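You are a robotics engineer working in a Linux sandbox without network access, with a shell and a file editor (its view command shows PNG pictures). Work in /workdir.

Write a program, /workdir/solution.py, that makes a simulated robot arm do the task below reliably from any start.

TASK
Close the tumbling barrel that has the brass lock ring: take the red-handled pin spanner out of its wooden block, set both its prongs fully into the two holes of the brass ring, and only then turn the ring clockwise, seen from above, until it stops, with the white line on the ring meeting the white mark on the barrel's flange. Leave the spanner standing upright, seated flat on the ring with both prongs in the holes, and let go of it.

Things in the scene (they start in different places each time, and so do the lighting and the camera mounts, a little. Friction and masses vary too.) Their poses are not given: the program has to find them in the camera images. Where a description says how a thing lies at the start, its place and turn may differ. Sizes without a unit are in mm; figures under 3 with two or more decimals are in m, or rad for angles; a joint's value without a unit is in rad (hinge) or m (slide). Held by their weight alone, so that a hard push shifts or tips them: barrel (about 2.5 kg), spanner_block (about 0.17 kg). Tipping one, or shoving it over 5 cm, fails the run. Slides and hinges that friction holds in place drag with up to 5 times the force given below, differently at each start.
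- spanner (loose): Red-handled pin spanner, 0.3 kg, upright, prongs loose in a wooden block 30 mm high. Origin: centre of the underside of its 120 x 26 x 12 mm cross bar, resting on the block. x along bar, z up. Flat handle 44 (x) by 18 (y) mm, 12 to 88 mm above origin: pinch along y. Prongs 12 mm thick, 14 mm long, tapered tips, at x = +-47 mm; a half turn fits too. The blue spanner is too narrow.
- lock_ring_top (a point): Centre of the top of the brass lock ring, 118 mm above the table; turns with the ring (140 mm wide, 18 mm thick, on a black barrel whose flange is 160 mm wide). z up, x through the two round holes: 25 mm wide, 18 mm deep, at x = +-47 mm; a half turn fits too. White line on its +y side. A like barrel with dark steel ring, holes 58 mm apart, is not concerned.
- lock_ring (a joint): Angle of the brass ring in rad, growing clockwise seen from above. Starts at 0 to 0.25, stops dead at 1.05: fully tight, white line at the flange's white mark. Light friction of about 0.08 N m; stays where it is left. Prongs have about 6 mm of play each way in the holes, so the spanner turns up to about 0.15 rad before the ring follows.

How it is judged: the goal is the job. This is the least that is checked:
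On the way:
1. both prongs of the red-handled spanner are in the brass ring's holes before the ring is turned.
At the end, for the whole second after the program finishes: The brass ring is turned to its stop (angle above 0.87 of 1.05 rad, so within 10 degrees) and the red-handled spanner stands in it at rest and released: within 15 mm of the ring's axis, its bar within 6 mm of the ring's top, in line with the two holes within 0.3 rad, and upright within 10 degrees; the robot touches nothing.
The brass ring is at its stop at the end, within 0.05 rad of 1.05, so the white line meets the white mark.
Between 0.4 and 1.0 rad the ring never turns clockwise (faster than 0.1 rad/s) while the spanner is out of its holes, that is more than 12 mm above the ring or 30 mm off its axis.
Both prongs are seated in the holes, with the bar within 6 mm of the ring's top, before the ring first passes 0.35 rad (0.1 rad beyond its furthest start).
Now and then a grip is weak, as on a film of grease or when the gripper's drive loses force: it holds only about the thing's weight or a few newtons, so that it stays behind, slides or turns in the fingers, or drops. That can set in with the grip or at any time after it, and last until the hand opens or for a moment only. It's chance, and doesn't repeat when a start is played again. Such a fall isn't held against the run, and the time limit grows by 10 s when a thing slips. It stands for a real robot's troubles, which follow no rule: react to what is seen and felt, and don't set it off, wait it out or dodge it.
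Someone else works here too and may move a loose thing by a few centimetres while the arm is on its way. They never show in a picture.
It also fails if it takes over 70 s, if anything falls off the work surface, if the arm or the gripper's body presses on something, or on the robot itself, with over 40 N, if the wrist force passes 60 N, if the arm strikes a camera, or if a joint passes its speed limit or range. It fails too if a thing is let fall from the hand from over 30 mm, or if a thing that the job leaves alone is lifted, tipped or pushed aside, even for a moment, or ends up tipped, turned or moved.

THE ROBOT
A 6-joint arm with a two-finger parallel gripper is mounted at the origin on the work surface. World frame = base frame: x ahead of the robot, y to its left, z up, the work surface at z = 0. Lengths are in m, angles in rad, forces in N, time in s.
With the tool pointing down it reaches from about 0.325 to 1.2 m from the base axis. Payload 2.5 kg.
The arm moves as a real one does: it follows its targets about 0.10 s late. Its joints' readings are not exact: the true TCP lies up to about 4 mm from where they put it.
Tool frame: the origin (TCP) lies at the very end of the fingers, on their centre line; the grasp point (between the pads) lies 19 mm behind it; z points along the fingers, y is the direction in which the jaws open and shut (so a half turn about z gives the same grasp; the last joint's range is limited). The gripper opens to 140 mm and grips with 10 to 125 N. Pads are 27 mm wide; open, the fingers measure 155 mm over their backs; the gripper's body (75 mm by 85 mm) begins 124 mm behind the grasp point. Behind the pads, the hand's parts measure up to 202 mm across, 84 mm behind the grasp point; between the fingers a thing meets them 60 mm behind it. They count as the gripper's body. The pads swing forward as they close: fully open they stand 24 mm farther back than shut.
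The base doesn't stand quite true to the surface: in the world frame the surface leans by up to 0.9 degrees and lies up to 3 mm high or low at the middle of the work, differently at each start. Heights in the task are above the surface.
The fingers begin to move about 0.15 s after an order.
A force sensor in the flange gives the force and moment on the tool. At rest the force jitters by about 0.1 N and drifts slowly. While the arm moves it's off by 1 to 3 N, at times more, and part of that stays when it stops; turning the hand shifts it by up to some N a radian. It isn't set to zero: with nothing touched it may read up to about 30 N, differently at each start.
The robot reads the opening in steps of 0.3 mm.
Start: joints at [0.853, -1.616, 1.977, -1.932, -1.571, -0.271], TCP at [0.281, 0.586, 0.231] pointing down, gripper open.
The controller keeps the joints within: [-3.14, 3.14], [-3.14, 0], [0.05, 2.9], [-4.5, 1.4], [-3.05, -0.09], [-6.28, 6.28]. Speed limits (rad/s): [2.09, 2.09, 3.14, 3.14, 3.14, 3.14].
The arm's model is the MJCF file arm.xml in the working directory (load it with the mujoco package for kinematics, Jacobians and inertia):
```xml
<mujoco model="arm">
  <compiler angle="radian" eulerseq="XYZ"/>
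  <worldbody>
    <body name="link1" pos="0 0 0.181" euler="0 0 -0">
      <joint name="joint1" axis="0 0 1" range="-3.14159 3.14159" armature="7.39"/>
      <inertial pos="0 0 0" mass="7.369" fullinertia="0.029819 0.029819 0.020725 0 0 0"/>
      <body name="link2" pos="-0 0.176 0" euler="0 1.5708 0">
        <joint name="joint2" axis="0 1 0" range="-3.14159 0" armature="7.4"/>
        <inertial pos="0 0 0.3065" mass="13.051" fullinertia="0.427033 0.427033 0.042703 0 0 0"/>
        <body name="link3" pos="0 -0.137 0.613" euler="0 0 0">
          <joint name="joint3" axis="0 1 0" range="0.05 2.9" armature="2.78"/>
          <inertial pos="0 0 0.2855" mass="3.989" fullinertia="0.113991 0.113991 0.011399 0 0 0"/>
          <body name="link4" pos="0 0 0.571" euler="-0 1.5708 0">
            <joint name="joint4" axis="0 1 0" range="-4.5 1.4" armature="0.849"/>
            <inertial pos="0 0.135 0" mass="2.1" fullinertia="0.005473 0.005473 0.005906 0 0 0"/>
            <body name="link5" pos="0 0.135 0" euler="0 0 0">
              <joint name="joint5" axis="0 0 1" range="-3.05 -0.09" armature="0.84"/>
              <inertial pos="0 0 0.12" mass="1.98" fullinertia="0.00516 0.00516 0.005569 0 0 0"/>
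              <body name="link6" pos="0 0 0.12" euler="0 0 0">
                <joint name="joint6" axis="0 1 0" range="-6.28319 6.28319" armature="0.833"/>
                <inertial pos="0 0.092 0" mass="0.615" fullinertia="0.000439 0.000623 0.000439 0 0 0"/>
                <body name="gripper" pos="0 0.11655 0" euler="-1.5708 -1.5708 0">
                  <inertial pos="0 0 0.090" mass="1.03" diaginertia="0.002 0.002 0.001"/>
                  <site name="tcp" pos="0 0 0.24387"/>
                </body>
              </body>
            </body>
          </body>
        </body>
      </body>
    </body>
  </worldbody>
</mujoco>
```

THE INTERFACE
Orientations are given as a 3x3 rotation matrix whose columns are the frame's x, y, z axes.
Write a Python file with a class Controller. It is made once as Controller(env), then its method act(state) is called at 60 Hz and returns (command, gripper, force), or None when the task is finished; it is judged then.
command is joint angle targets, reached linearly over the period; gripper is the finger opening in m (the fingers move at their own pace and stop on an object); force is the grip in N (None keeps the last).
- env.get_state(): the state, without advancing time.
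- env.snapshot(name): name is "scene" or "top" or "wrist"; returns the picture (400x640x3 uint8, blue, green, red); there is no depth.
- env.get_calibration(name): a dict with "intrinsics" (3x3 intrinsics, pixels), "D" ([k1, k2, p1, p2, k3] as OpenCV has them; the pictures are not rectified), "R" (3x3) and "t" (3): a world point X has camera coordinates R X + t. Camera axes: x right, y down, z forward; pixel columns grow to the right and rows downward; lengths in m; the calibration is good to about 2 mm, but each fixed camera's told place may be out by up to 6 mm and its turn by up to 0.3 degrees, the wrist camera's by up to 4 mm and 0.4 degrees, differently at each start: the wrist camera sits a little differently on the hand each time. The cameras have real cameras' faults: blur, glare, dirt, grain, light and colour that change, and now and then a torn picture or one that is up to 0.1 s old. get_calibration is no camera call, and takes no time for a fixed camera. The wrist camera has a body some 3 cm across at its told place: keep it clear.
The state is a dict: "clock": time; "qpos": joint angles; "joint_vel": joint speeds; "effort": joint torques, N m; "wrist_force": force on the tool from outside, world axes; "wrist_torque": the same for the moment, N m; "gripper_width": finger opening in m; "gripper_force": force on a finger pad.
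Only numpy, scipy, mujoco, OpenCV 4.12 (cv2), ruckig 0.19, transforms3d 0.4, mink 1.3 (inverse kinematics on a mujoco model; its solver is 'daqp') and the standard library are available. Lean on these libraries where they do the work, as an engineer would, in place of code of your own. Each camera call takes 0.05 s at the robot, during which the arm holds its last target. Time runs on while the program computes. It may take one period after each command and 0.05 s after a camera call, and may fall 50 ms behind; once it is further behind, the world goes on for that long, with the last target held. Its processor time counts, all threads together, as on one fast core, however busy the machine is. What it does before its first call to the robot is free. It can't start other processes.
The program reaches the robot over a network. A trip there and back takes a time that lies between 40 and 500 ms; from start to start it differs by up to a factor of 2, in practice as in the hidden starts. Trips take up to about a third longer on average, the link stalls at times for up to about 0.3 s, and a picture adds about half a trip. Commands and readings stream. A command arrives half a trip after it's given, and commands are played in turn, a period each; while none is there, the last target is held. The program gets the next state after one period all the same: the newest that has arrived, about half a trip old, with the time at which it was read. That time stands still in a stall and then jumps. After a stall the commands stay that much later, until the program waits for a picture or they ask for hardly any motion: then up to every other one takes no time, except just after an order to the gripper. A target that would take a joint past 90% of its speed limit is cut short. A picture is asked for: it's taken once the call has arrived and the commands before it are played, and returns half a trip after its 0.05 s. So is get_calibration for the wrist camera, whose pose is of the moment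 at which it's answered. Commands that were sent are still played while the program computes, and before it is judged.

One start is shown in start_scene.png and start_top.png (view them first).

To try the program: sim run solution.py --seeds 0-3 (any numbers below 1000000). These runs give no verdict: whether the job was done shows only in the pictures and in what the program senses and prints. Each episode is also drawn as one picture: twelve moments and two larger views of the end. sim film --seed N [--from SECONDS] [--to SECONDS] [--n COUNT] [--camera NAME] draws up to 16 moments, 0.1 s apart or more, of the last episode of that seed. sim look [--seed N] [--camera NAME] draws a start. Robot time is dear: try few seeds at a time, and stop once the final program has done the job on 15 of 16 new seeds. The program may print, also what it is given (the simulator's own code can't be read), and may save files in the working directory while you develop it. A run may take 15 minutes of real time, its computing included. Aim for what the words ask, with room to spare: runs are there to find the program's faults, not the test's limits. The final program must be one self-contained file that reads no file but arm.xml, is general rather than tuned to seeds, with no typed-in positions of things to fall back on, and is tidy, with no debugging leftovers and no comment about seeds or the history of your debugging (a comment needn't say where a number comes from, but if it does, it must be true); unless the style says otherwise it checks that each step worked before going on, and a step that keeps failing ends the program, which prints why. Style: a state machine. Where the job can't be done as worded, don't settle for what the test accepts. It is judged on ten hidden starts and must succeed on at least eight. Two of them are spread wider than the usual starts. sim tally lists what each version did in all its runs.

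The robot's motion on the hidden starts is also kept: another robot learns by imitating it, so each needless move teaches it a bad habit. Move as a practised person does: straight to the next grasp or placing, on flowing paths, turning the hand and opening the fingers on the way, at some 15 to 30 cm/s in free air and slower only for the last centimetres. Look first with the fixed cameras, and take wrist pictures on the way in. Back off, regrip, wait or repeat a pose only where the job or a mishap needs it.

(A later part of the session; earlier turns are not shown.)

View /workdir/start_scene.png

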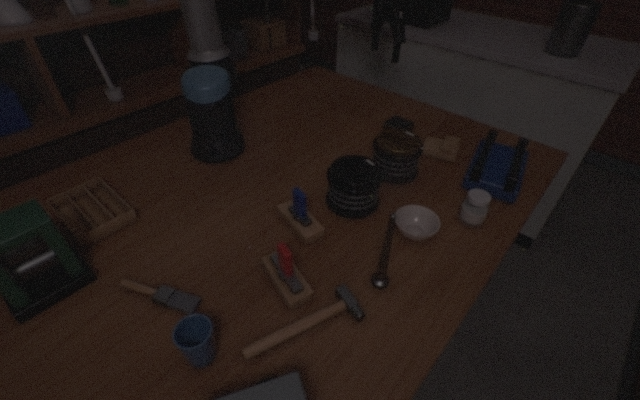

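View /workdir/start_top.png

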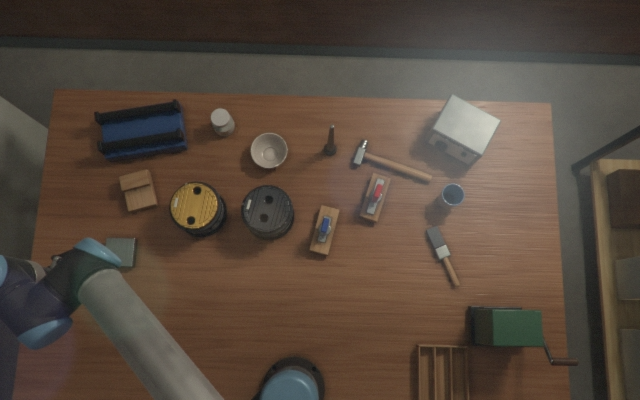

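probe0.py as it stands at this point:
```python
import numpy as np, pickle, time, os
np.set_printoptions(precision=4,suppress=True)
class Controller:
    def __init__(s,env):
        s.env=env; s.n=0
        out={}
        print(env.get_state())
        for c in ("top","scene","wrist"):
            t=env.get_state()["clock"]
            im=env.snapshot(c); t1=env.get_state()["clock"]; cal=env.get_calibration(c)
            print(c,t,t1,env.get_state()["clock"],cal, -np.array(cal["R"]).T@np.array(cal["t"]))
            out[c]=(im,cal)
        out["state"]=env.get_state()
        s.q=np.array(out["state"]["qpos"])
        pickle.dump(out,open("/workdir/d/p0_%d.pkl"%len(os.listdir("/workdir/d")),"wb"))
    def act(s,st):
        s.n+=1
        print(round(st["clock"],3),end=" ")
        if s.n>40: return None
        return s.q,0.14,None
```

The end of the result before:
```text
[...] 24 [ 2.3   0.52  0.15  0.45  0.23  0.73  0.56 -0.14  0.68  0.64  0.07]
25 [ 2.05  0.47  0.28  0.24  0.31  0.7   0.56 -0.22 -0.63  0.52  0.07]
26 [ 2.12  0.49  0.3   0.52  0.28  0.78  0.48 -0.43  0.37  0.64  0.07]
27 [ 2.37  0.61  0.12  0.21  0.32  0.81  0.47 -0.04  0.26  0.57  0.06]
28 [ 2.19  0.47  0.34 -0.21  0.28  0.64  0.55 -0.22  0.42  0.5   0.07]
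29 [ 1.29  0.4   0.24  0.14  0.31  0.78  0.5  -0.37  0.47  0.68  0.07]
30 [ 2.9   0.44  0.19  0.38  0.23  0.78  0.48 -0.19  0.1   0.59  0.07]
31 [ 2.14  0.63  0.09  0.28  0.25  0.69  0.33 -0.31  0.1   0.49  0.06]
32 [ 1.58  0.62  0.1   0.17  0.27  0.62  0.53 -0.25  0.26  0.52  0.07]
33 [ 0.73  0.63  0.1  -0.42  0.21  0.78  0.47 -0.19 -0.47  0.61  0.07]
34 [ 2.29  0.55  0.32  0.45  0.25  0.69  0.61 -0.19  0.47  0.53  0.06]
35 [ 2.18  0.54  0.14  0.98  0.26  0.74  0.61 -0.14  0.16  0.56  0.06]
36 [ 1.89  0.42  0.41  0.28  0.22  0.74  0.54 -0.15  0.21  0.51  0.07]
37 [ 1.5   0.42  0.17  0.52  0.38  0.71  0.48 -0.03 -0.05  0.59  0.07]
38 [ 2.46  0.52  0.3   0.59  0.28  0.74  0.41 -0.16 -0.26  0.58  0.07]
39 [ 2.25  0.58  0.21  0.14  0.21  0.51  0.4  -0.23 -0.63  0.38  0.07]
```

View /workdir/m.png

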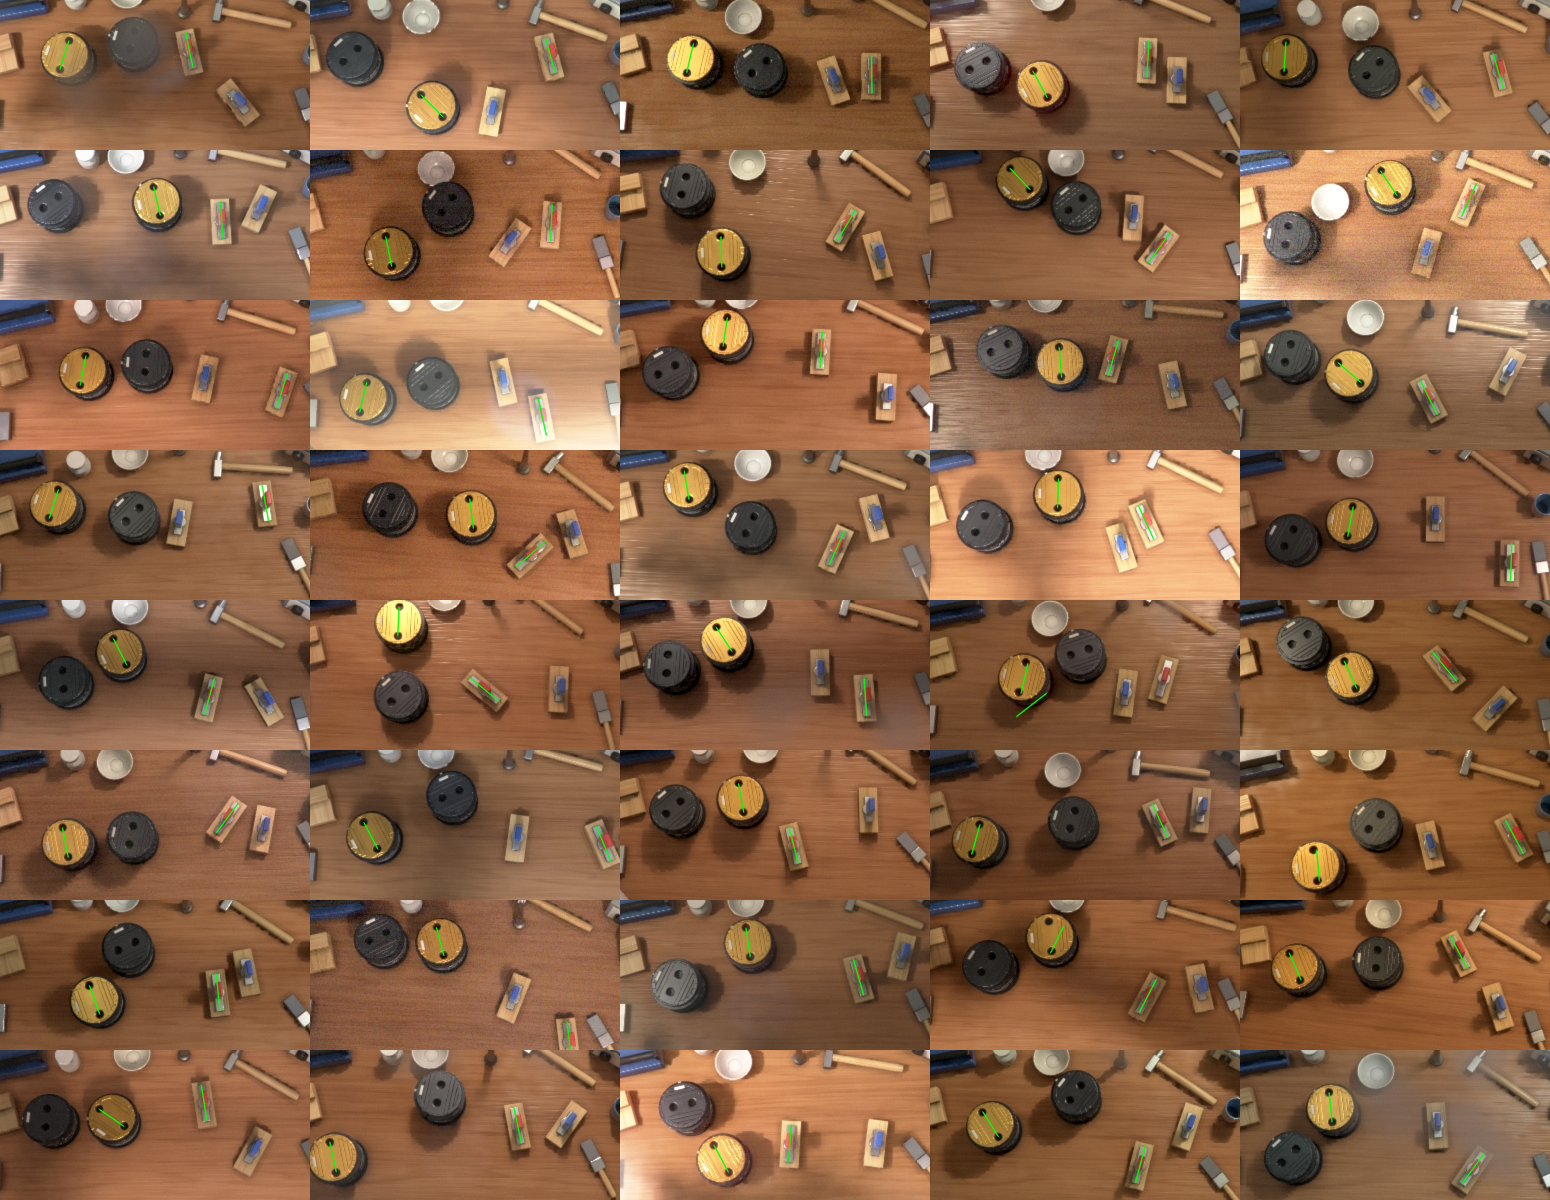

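```bash
cd /workdir; (sed '/^if __name__/,$d' top.py; cat <<'E'
import mujoco,mink,pickle,os,time
from scipy.spatial.transform import Rotation as Rot
DT=1/60
def down(a): return np.array([[np.cos(a),np.sin(a),0],[np.sin(a),-np.cos(a),0],[0,0,-1]])
class Controller:
    def __init__(s,env):
        s.env=env; s.m=mujoco.MjModel.from_xml_path("arm.xml"); s.cfg=mink.Configuration(s.m); s.task=mink.FrameTask("tcp","site",1,1)
        s.log=[]; s.pics=[]; s.g=s.run(); s.w=.14; s.f=60
    def fk(s,q):
        d=mujoco.MjData(s.m); d.qpos[:]=q; mujoco.mj_kinematics(s.m,d); return d.site_xpos[0].copy(),d.site_xmat[0].reshape(3,3).copy()
    def ik(s,x):
        s.task.set_target(mink.SE3.from_rotation_and_translation(mink.SO3.from_matrix(down(x[3])),x[:3]))
        for _ in range(2): s.cfg.integrate_inplace(mink.solve_ik(s.cfg,[s.task],DT,"daqp",1e-8,limits=[]),DT)
        return s.cfg.q.copy()
    def move(s,x,T):
        x0=s.x.copy(); n=int(T*60)
        for i in range(1,n+1):
            u=i/n; s.x=x0+(np.array(x)-x0)*(u**3*(10-15*u+6*u*u)); yield
    def pic(s,n,tag):
        im=s.env.snapshot(n); c=s.env.get_calibration(n); s.pics.append((tag,n,im,c,s.x.copy(),s.env.get_state())); return View(im,c["intrinsics"],c["D"],c["R"],c["t"])
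    def run(s):
        s.cfg.update(s.st["qpos"]); p,R=s.fk(s.st["qpos"]); s.x=np.r_[p,np.arctan2(R[1,0],R[0,0])]
        v=s.pic("top","start"); s.pic("scene","start"); f=feats(v.img); (_,rx,ry,ra),_=find_ring(v,f); (_,sx,sy,sa),_=find_sp(v,f)
        print(rx,ry,ra,sx,sy,sa)
        s.w=.06
        yield from s.move([rx,ry,.23,ra],1.8); yield from s.move(s.x,.3); s.pic("wrist","ring_empty")
        yield from s.move([sx,sy,.16,sa],2); yield from s.move(s.x,.3); s.pic("wrist","sp")
        yield from s.move([sx,sy,.065,sa],1); s.w=0.
        yield from s.move(s.x,1); s.pic("wrist","grip")
        yield from s.move([sx,sy,.2,sa],1); yield from s.move(s.x,.3); s.pic("wrist","lift")
        yield from s.move([rx,ry,.23,ra],2); yield from s.move(s.x,.3); s.pic("wrist","ring230")
        yield from s.move([rx,ry,.19,ra],.7); yield from s.move(s.x,.3); s.pic("wrist","ring190"); s.pic("scene","ring190");s.pic("top","ring190")
        yield from s.move([rx-.03*np.cos(ra),ry-.03*np.sin(ra),.19,ra],.7); yield from s.move(s.x,.3); s.pic("wrist","ring190b")
        pickle.dump((s.log,s.pics),open("/workdir/d/p1_%d.pkl"%len(os.listdir("/workdir/d")),"wb"))
    def act(s,st):
        s.st=st
        try: next(s.g)
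        except StopIteration: return None
        q=s.ik(s.x); s.log.append((st,s.x.copy(),q,s.w)); return q,s.w,s.f
E
) > probe1.py; sim run probe1.py --seeds 0-2; ls d
python - <<'E'
import pickle,cv2,numpy as np
for k in (2,3,4):
    log,pics=pickle.load(open(f"/workdir/d/p1_{k}.pkl","rb"))
    ims=[p[2] for p in pics if p[1]=="wrist"]+[p[2] for p in pics if p[0]=="ring190" and p[1]=="scene"]
    cv2.imwrite(f"/workdir/m{k}.png",np.vstack([np.hstack(ims[i:i+2]) for i in range(0,8,2)]))
E
```

View /workdir/m2.png

View /workdir/m3.png

View /workdir/m4.png

```text
seed 0: ran (16.65 s)
  peaks (forces smoothed over 0.04 s; joint_speed as a share of its limit): {'wrist_N': 7.06, 'joint_speed': 0.34}
  printed:
    0.5820000000000003 0.2910000000000008 -0.24434609527920614 0.6210000000000002 -0.09299999999999953 0.20943951023931956
seed 1: ran (17.5 s, 0.14 s of it while the program computed)
  peaks (forces smoothed over 0.04 s; joint_speed as a share of its limit): {'wrist_N': 5.84, 'joint_speed': 0.55}
  printed:
    0.4320000000000001 0.10200000000000065 0.8028514559173916 0.6090000000000003 -0.2609999999999997 0.2617993877991494
seed 2: ran (16.51 s, 0.05 s of it while the program computed)
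  peaks (forces smoothed over 0.04 s; joint_speed as a share of its limit): {'wrist_N': 4.73, 'joint_speed': 0.46}; upsets: ['barrel was moved 19 mm at 12.8 s']
  printed:
    0.5700000000000003 0.2940000000000008 -0.17453292519943295 0.5310000000000002 -0.2639999999999997 -0.05235987755982989
seed 0 drawn, picture: /workdir/pics/film_5_0.png
seed 1 drawn, picture: /workdir/pics/film_5_1.png
seed 2 drawn, picture: /workdir/pics/film_5_2.png
3 run
p0_0.pkl
p0_1.pkl
p1_2.pkl
p1_3.pkl
p1_4.pkl
```

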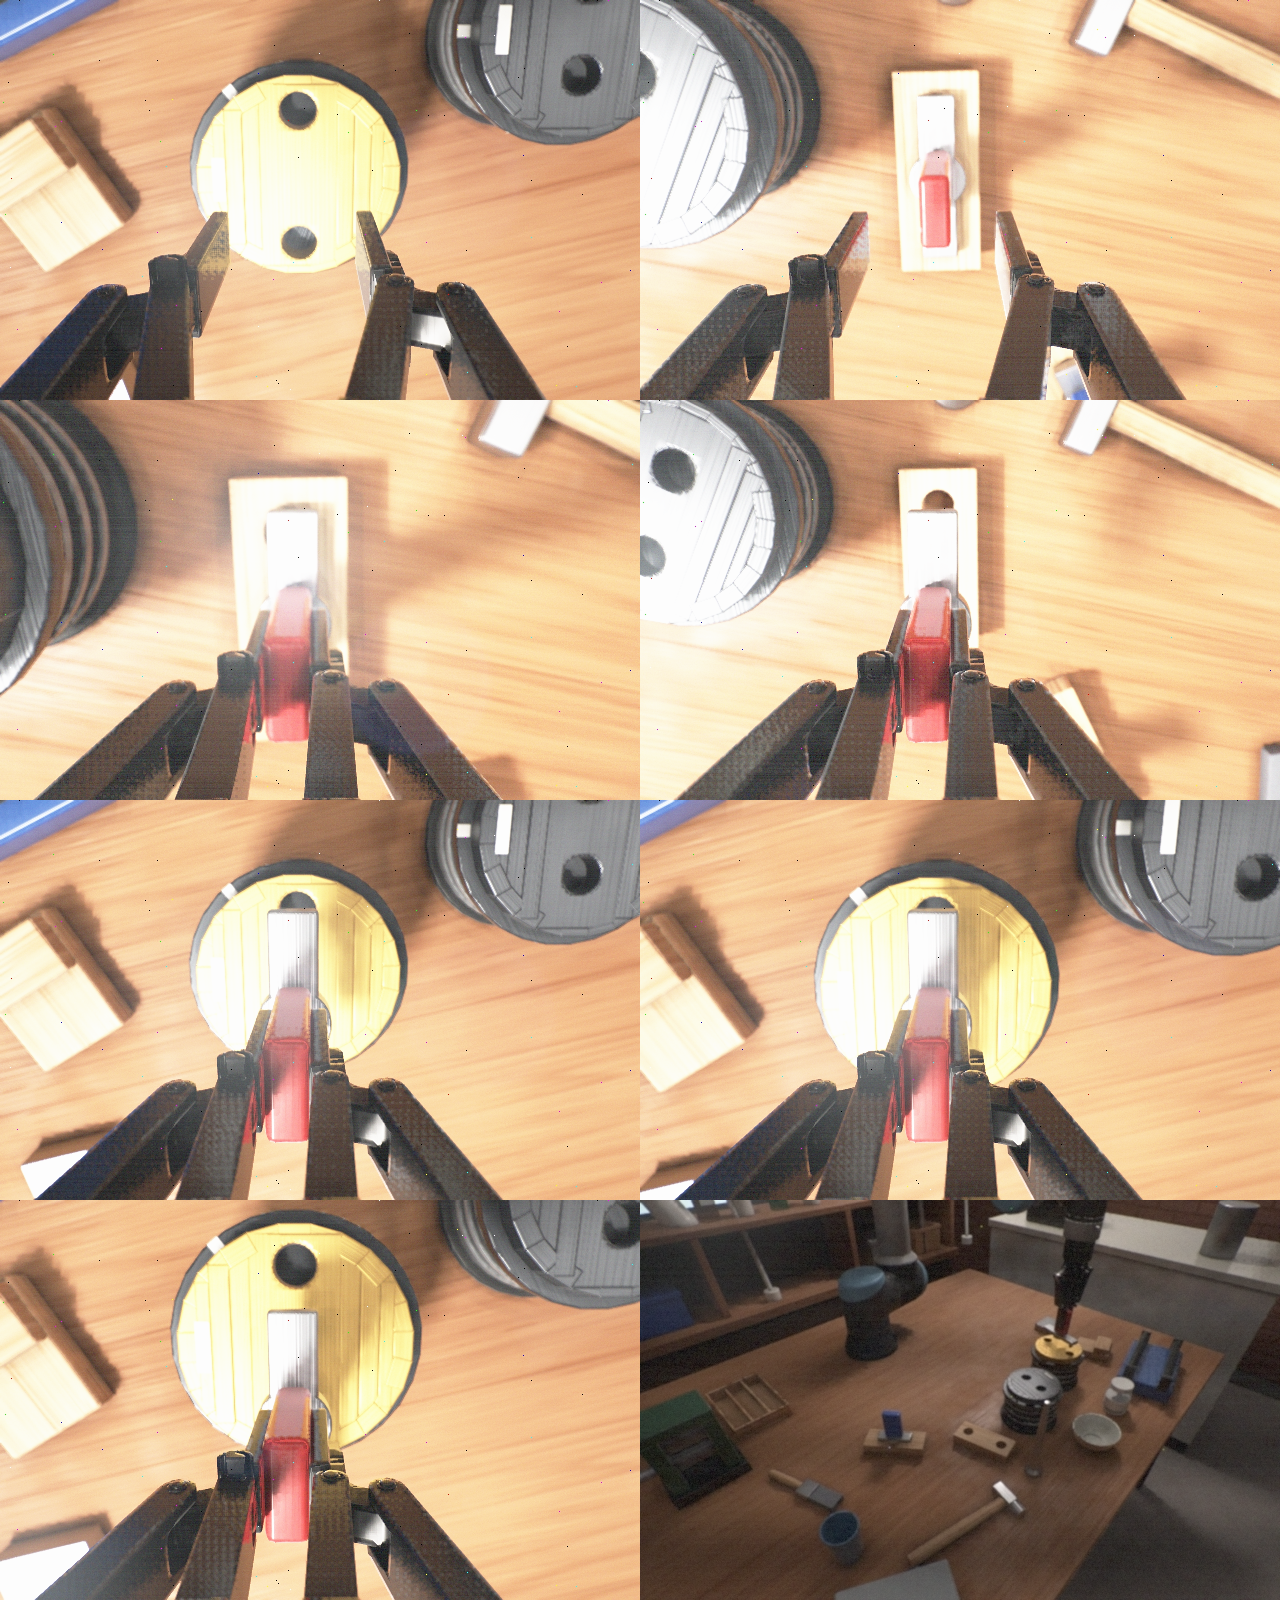

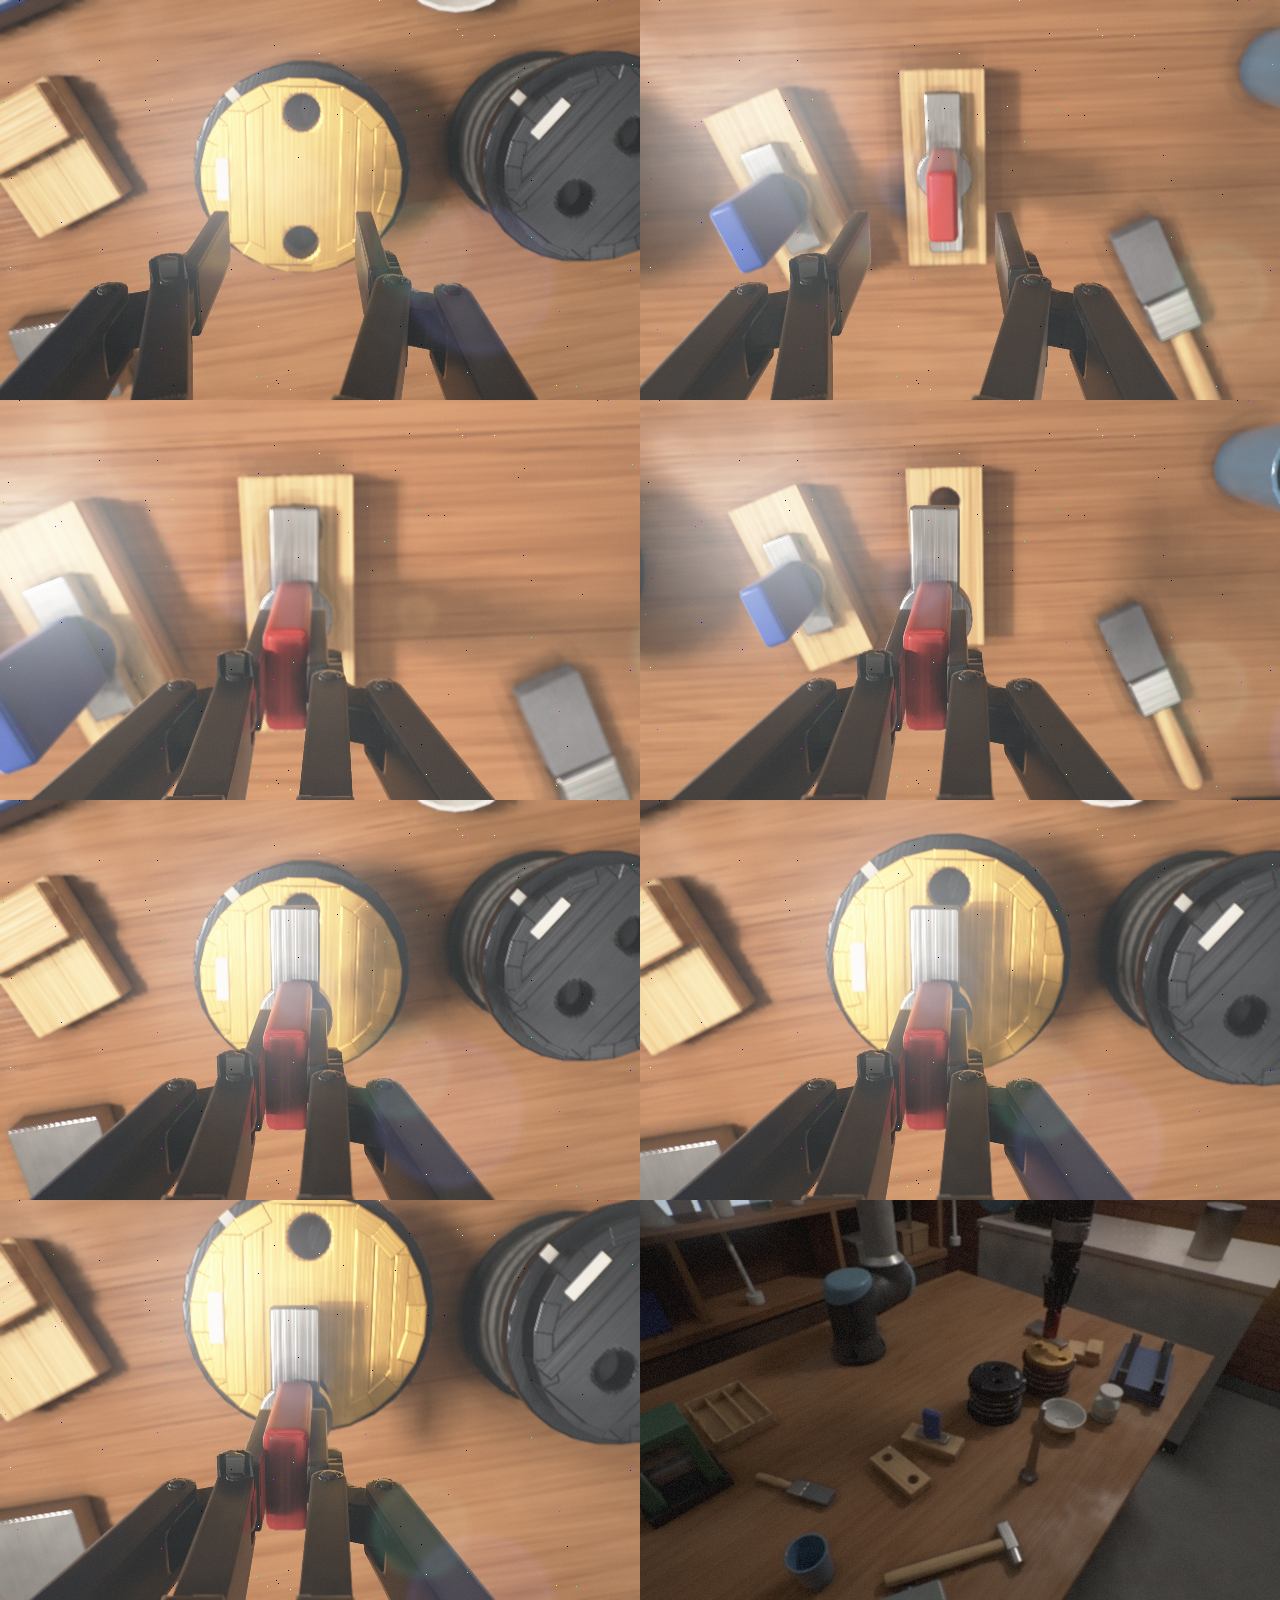

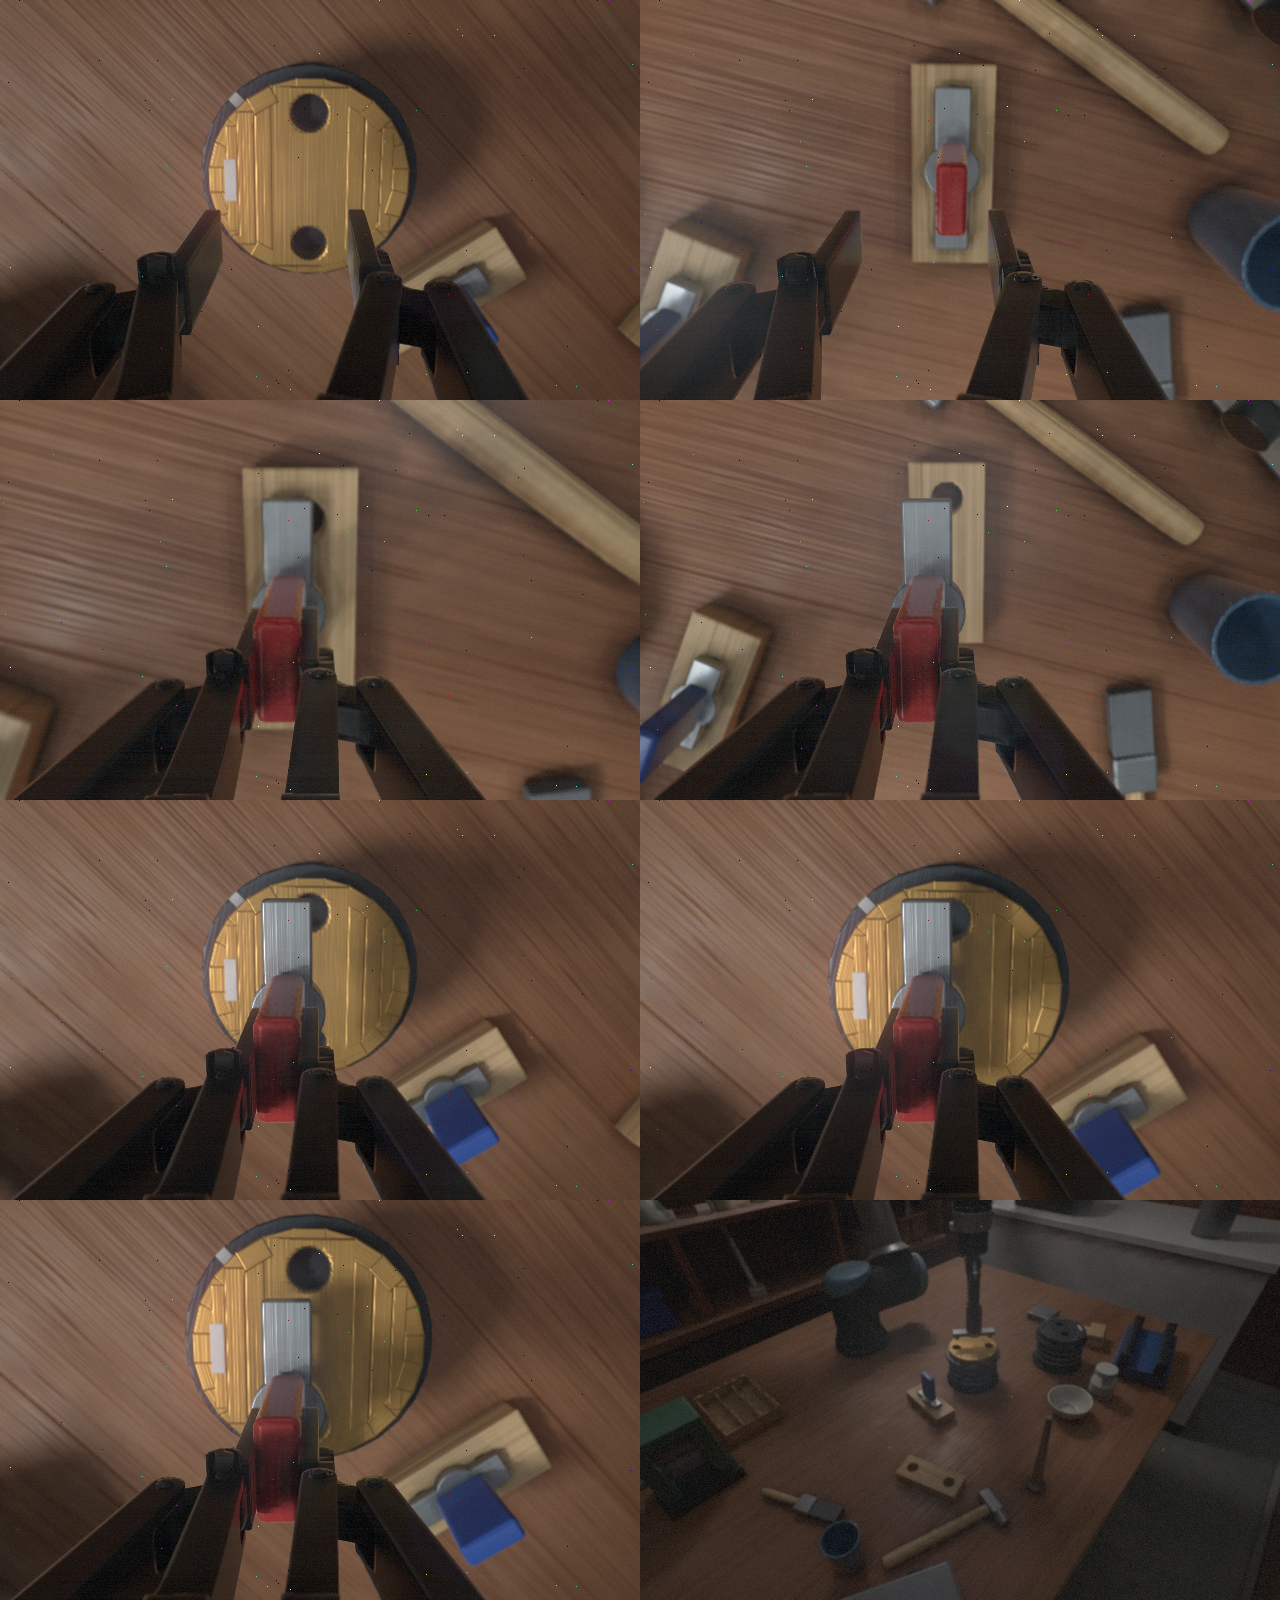

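```bash
cd /workdir; python -c "import matplotlib; print(matplotlib.__version__)"; cat > plot.py <<'E'
import cv2,numpy as np
def plot(rows,t,fn,W=1500,H=170):
    out=[]
    for name,Y in rows:
        Y=np.array(Y,float).reshape(len(t),-1); im=np.full((H,W,3),255,np.uint8); lo,hi=Y.min(),Y.max()+1e-9
        X=60+(np.array(t)-t[0])/(t[-1]-t[0])*(W-70)
        for s in range(int(t[0])+1,int(t[-1])+1):
            x=int(60+(s-t[0])/(t[-1]-t[0])*(W-70)); cv2.line(im,(x,0),(x,H),(220,220,220)); cv2.putText(im,str(s),(x,H-3),0,.35,(0,0,0))
        for v in np.linspace(lo,hi,5):
            y=int(H-12-(v-lo)/(hi-lo)*(H-24)); cv2.line(im,(55,y),(W,y),(230,230,230)); cv2.putText(im,"%.3g"%v,(0,y+3),0,.4,(0,0,0))
        for k in range(Y.shape[1]):
            cv2.polylines(im,[np.c_[X,H-12-(Y[:,k]-lo)/(hi-lo)*(H-24)].astype(np.int32)],0,[(0,0,255),(0,160,0),(255,0,0),(0,0,0)][k%4],1,cv2.LINE_AA)
        cv2.putText(im,name,(70,14),0,.5,(0,0,0)); out.append(im)
    cv2.imwrite(fn,np.vstack(out))
E
python - <<'E'
import pickle,numpy as np
from plot import plot
np.set_printoptions(precision=4,suppress=True,linewidth=150)
import mujoco
m=mujoco.MjModel.from_xml_path("arm.xml");d=mujoco.MjData(m)
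def fk(q):
    d.qpos[:]=q;mujoco.mj_kinematics(m,d);return d.site_xpos[0].copy()
log,pics=pickle.load(open("d/p1_3.pkl","rb"))
for p in pics: print(p[0],p[1],p[5]["clock"],p[4],fk(p[5]["qpos"])-p[4][:3],p[5]["gripper_width"])
t=[l[0]["clock"] for l in log]
g=lambda k:np.array([l[0][k] for l in log])
P=np.array([fk(q) for q in g("qpos")])
plot([("p",P),("err",P-np.array([l[1][:3] for l in log])),("F",g("wrist_force")-g("wrist_force")[0]),("T",g("wrist_torque")-g("wrist_torque")[0]),("w",np.c_[g("gripper_width"),[l[3] for l in log]]),("gf",g("gripper_force"))],t,"m.png")
E
```

View /workdir/m.png

View /workdir/pics/film_5_2.png

```text
start top 0.2333 [0.2809 0.5862 0.2312 1.124 ] [0. 0. 0.] 0.140112
start scene 0.4333 [0.2809 0.5862 0.2312 1.124 ] [-0. -0. -0.] 0.140112
ring_empty wrist 2.9 [ 0.57    0.294   0.23   -0.1745] [ 0. -0. -0.] 0.060143999999999996
sp wrist 5.5417 [ 0.531  -0.264   0.16   -0.0524] [ 0. -0.  0.] 0.060143999999999996
grip wrist 7.8833 [ 0.531  -0.264   0.065  -0.0524] [ 0.0002 -0.0001  0.0002] 0.017136
lift wrist 9.5 [ 0.531  -0.264   0.2    -0.0524] [-0.0002  0.0002 -0.0003] 0.0168
ring230 wrist 12.125 [ 0.57    0.294   0.23   -0.1745] [-0.0002 -0.     -0.0003] 0.0168
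ring190 wrist 13.425 [ 0.57    0.294   0.19   -0.1745] [-0.0002 -0.     -0.0003] 0.0168
ring190 scene 13.65 [ 0.57    0.294   0.19   -0.1745] [-0.0002 -0.     -0.0003] 0.0168
ring190 top 13.8417 [ 0.57    0.294   0.19   -0.1745] [-0.0002 -0.     -0.0003] 0.0168
ring190b wrist 15.15 [ 0.5405  0.2992  0.19   -0.1745] [-0.0002 -0.     -0.0003] 0.0168
Traceback (most recent call last):
  File "<string>", line 1, in <module>
    import matplotlib; print(matplotlib.__version__)
    ^^^^^^^^^^^^^^^^^
ModuleNotFoundError: No module named 'matplotlib'
```

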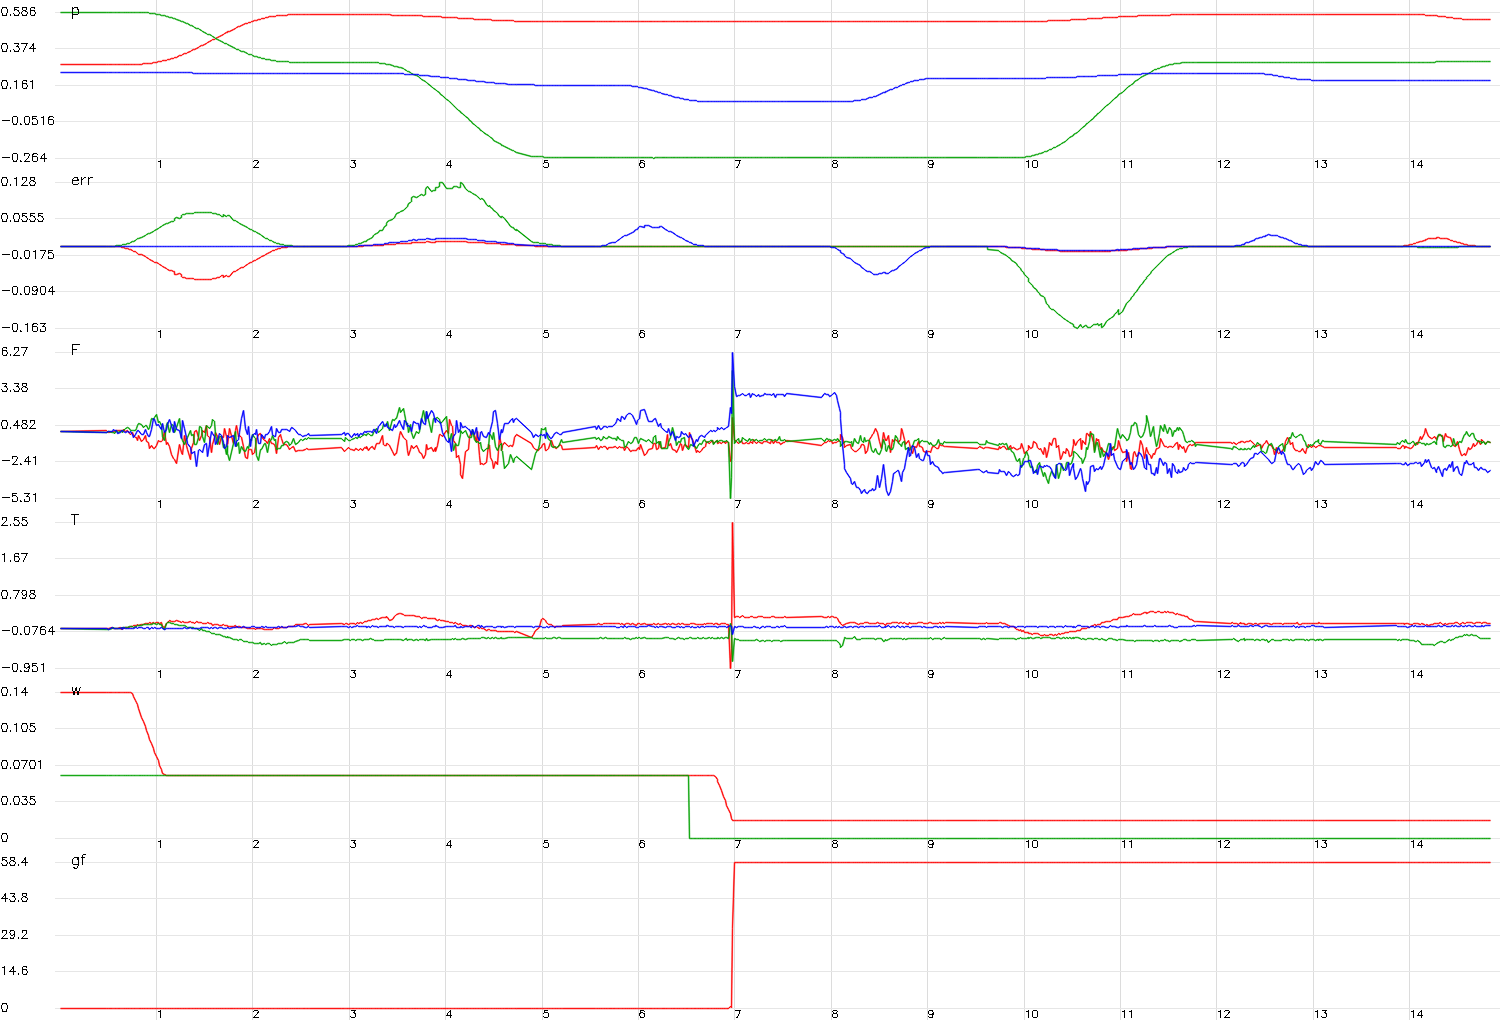

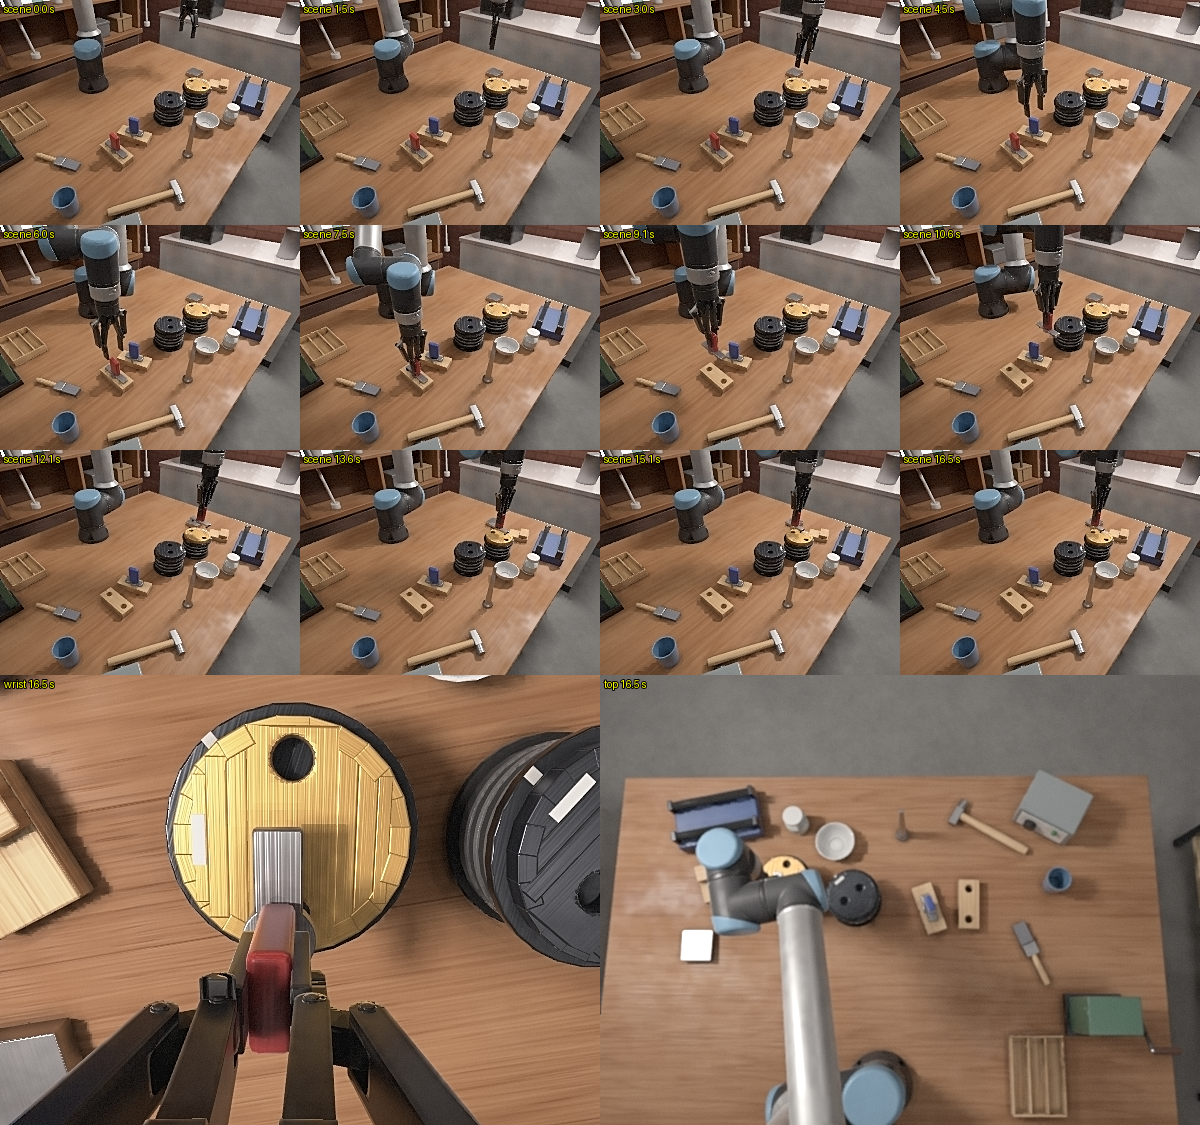

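```bash
cd /workdir; python - <<'E'
import pickle,cv2,numpy as np
rows=[]
for k in (2,3,4):
    log,pics=pickle.load(open(f"/workdir/d/p1_{k}.pkl","rb")); P={p[0]:p[2] for p in pics if p[1]=="wrist"}
    rows.append(np.hstack([cv2.resize(x,None,fx=2,fy=2,interpolation=cv2.INTER_CUBIC) for x in (P["sp"][20:350,230:380],P["ring190b"][20:350,160:440],P["ring_empty"][20:350,160:440])]))
cv2.imwrite("m.png",np.vstack(rows))
E
```

View /workdir/m.png

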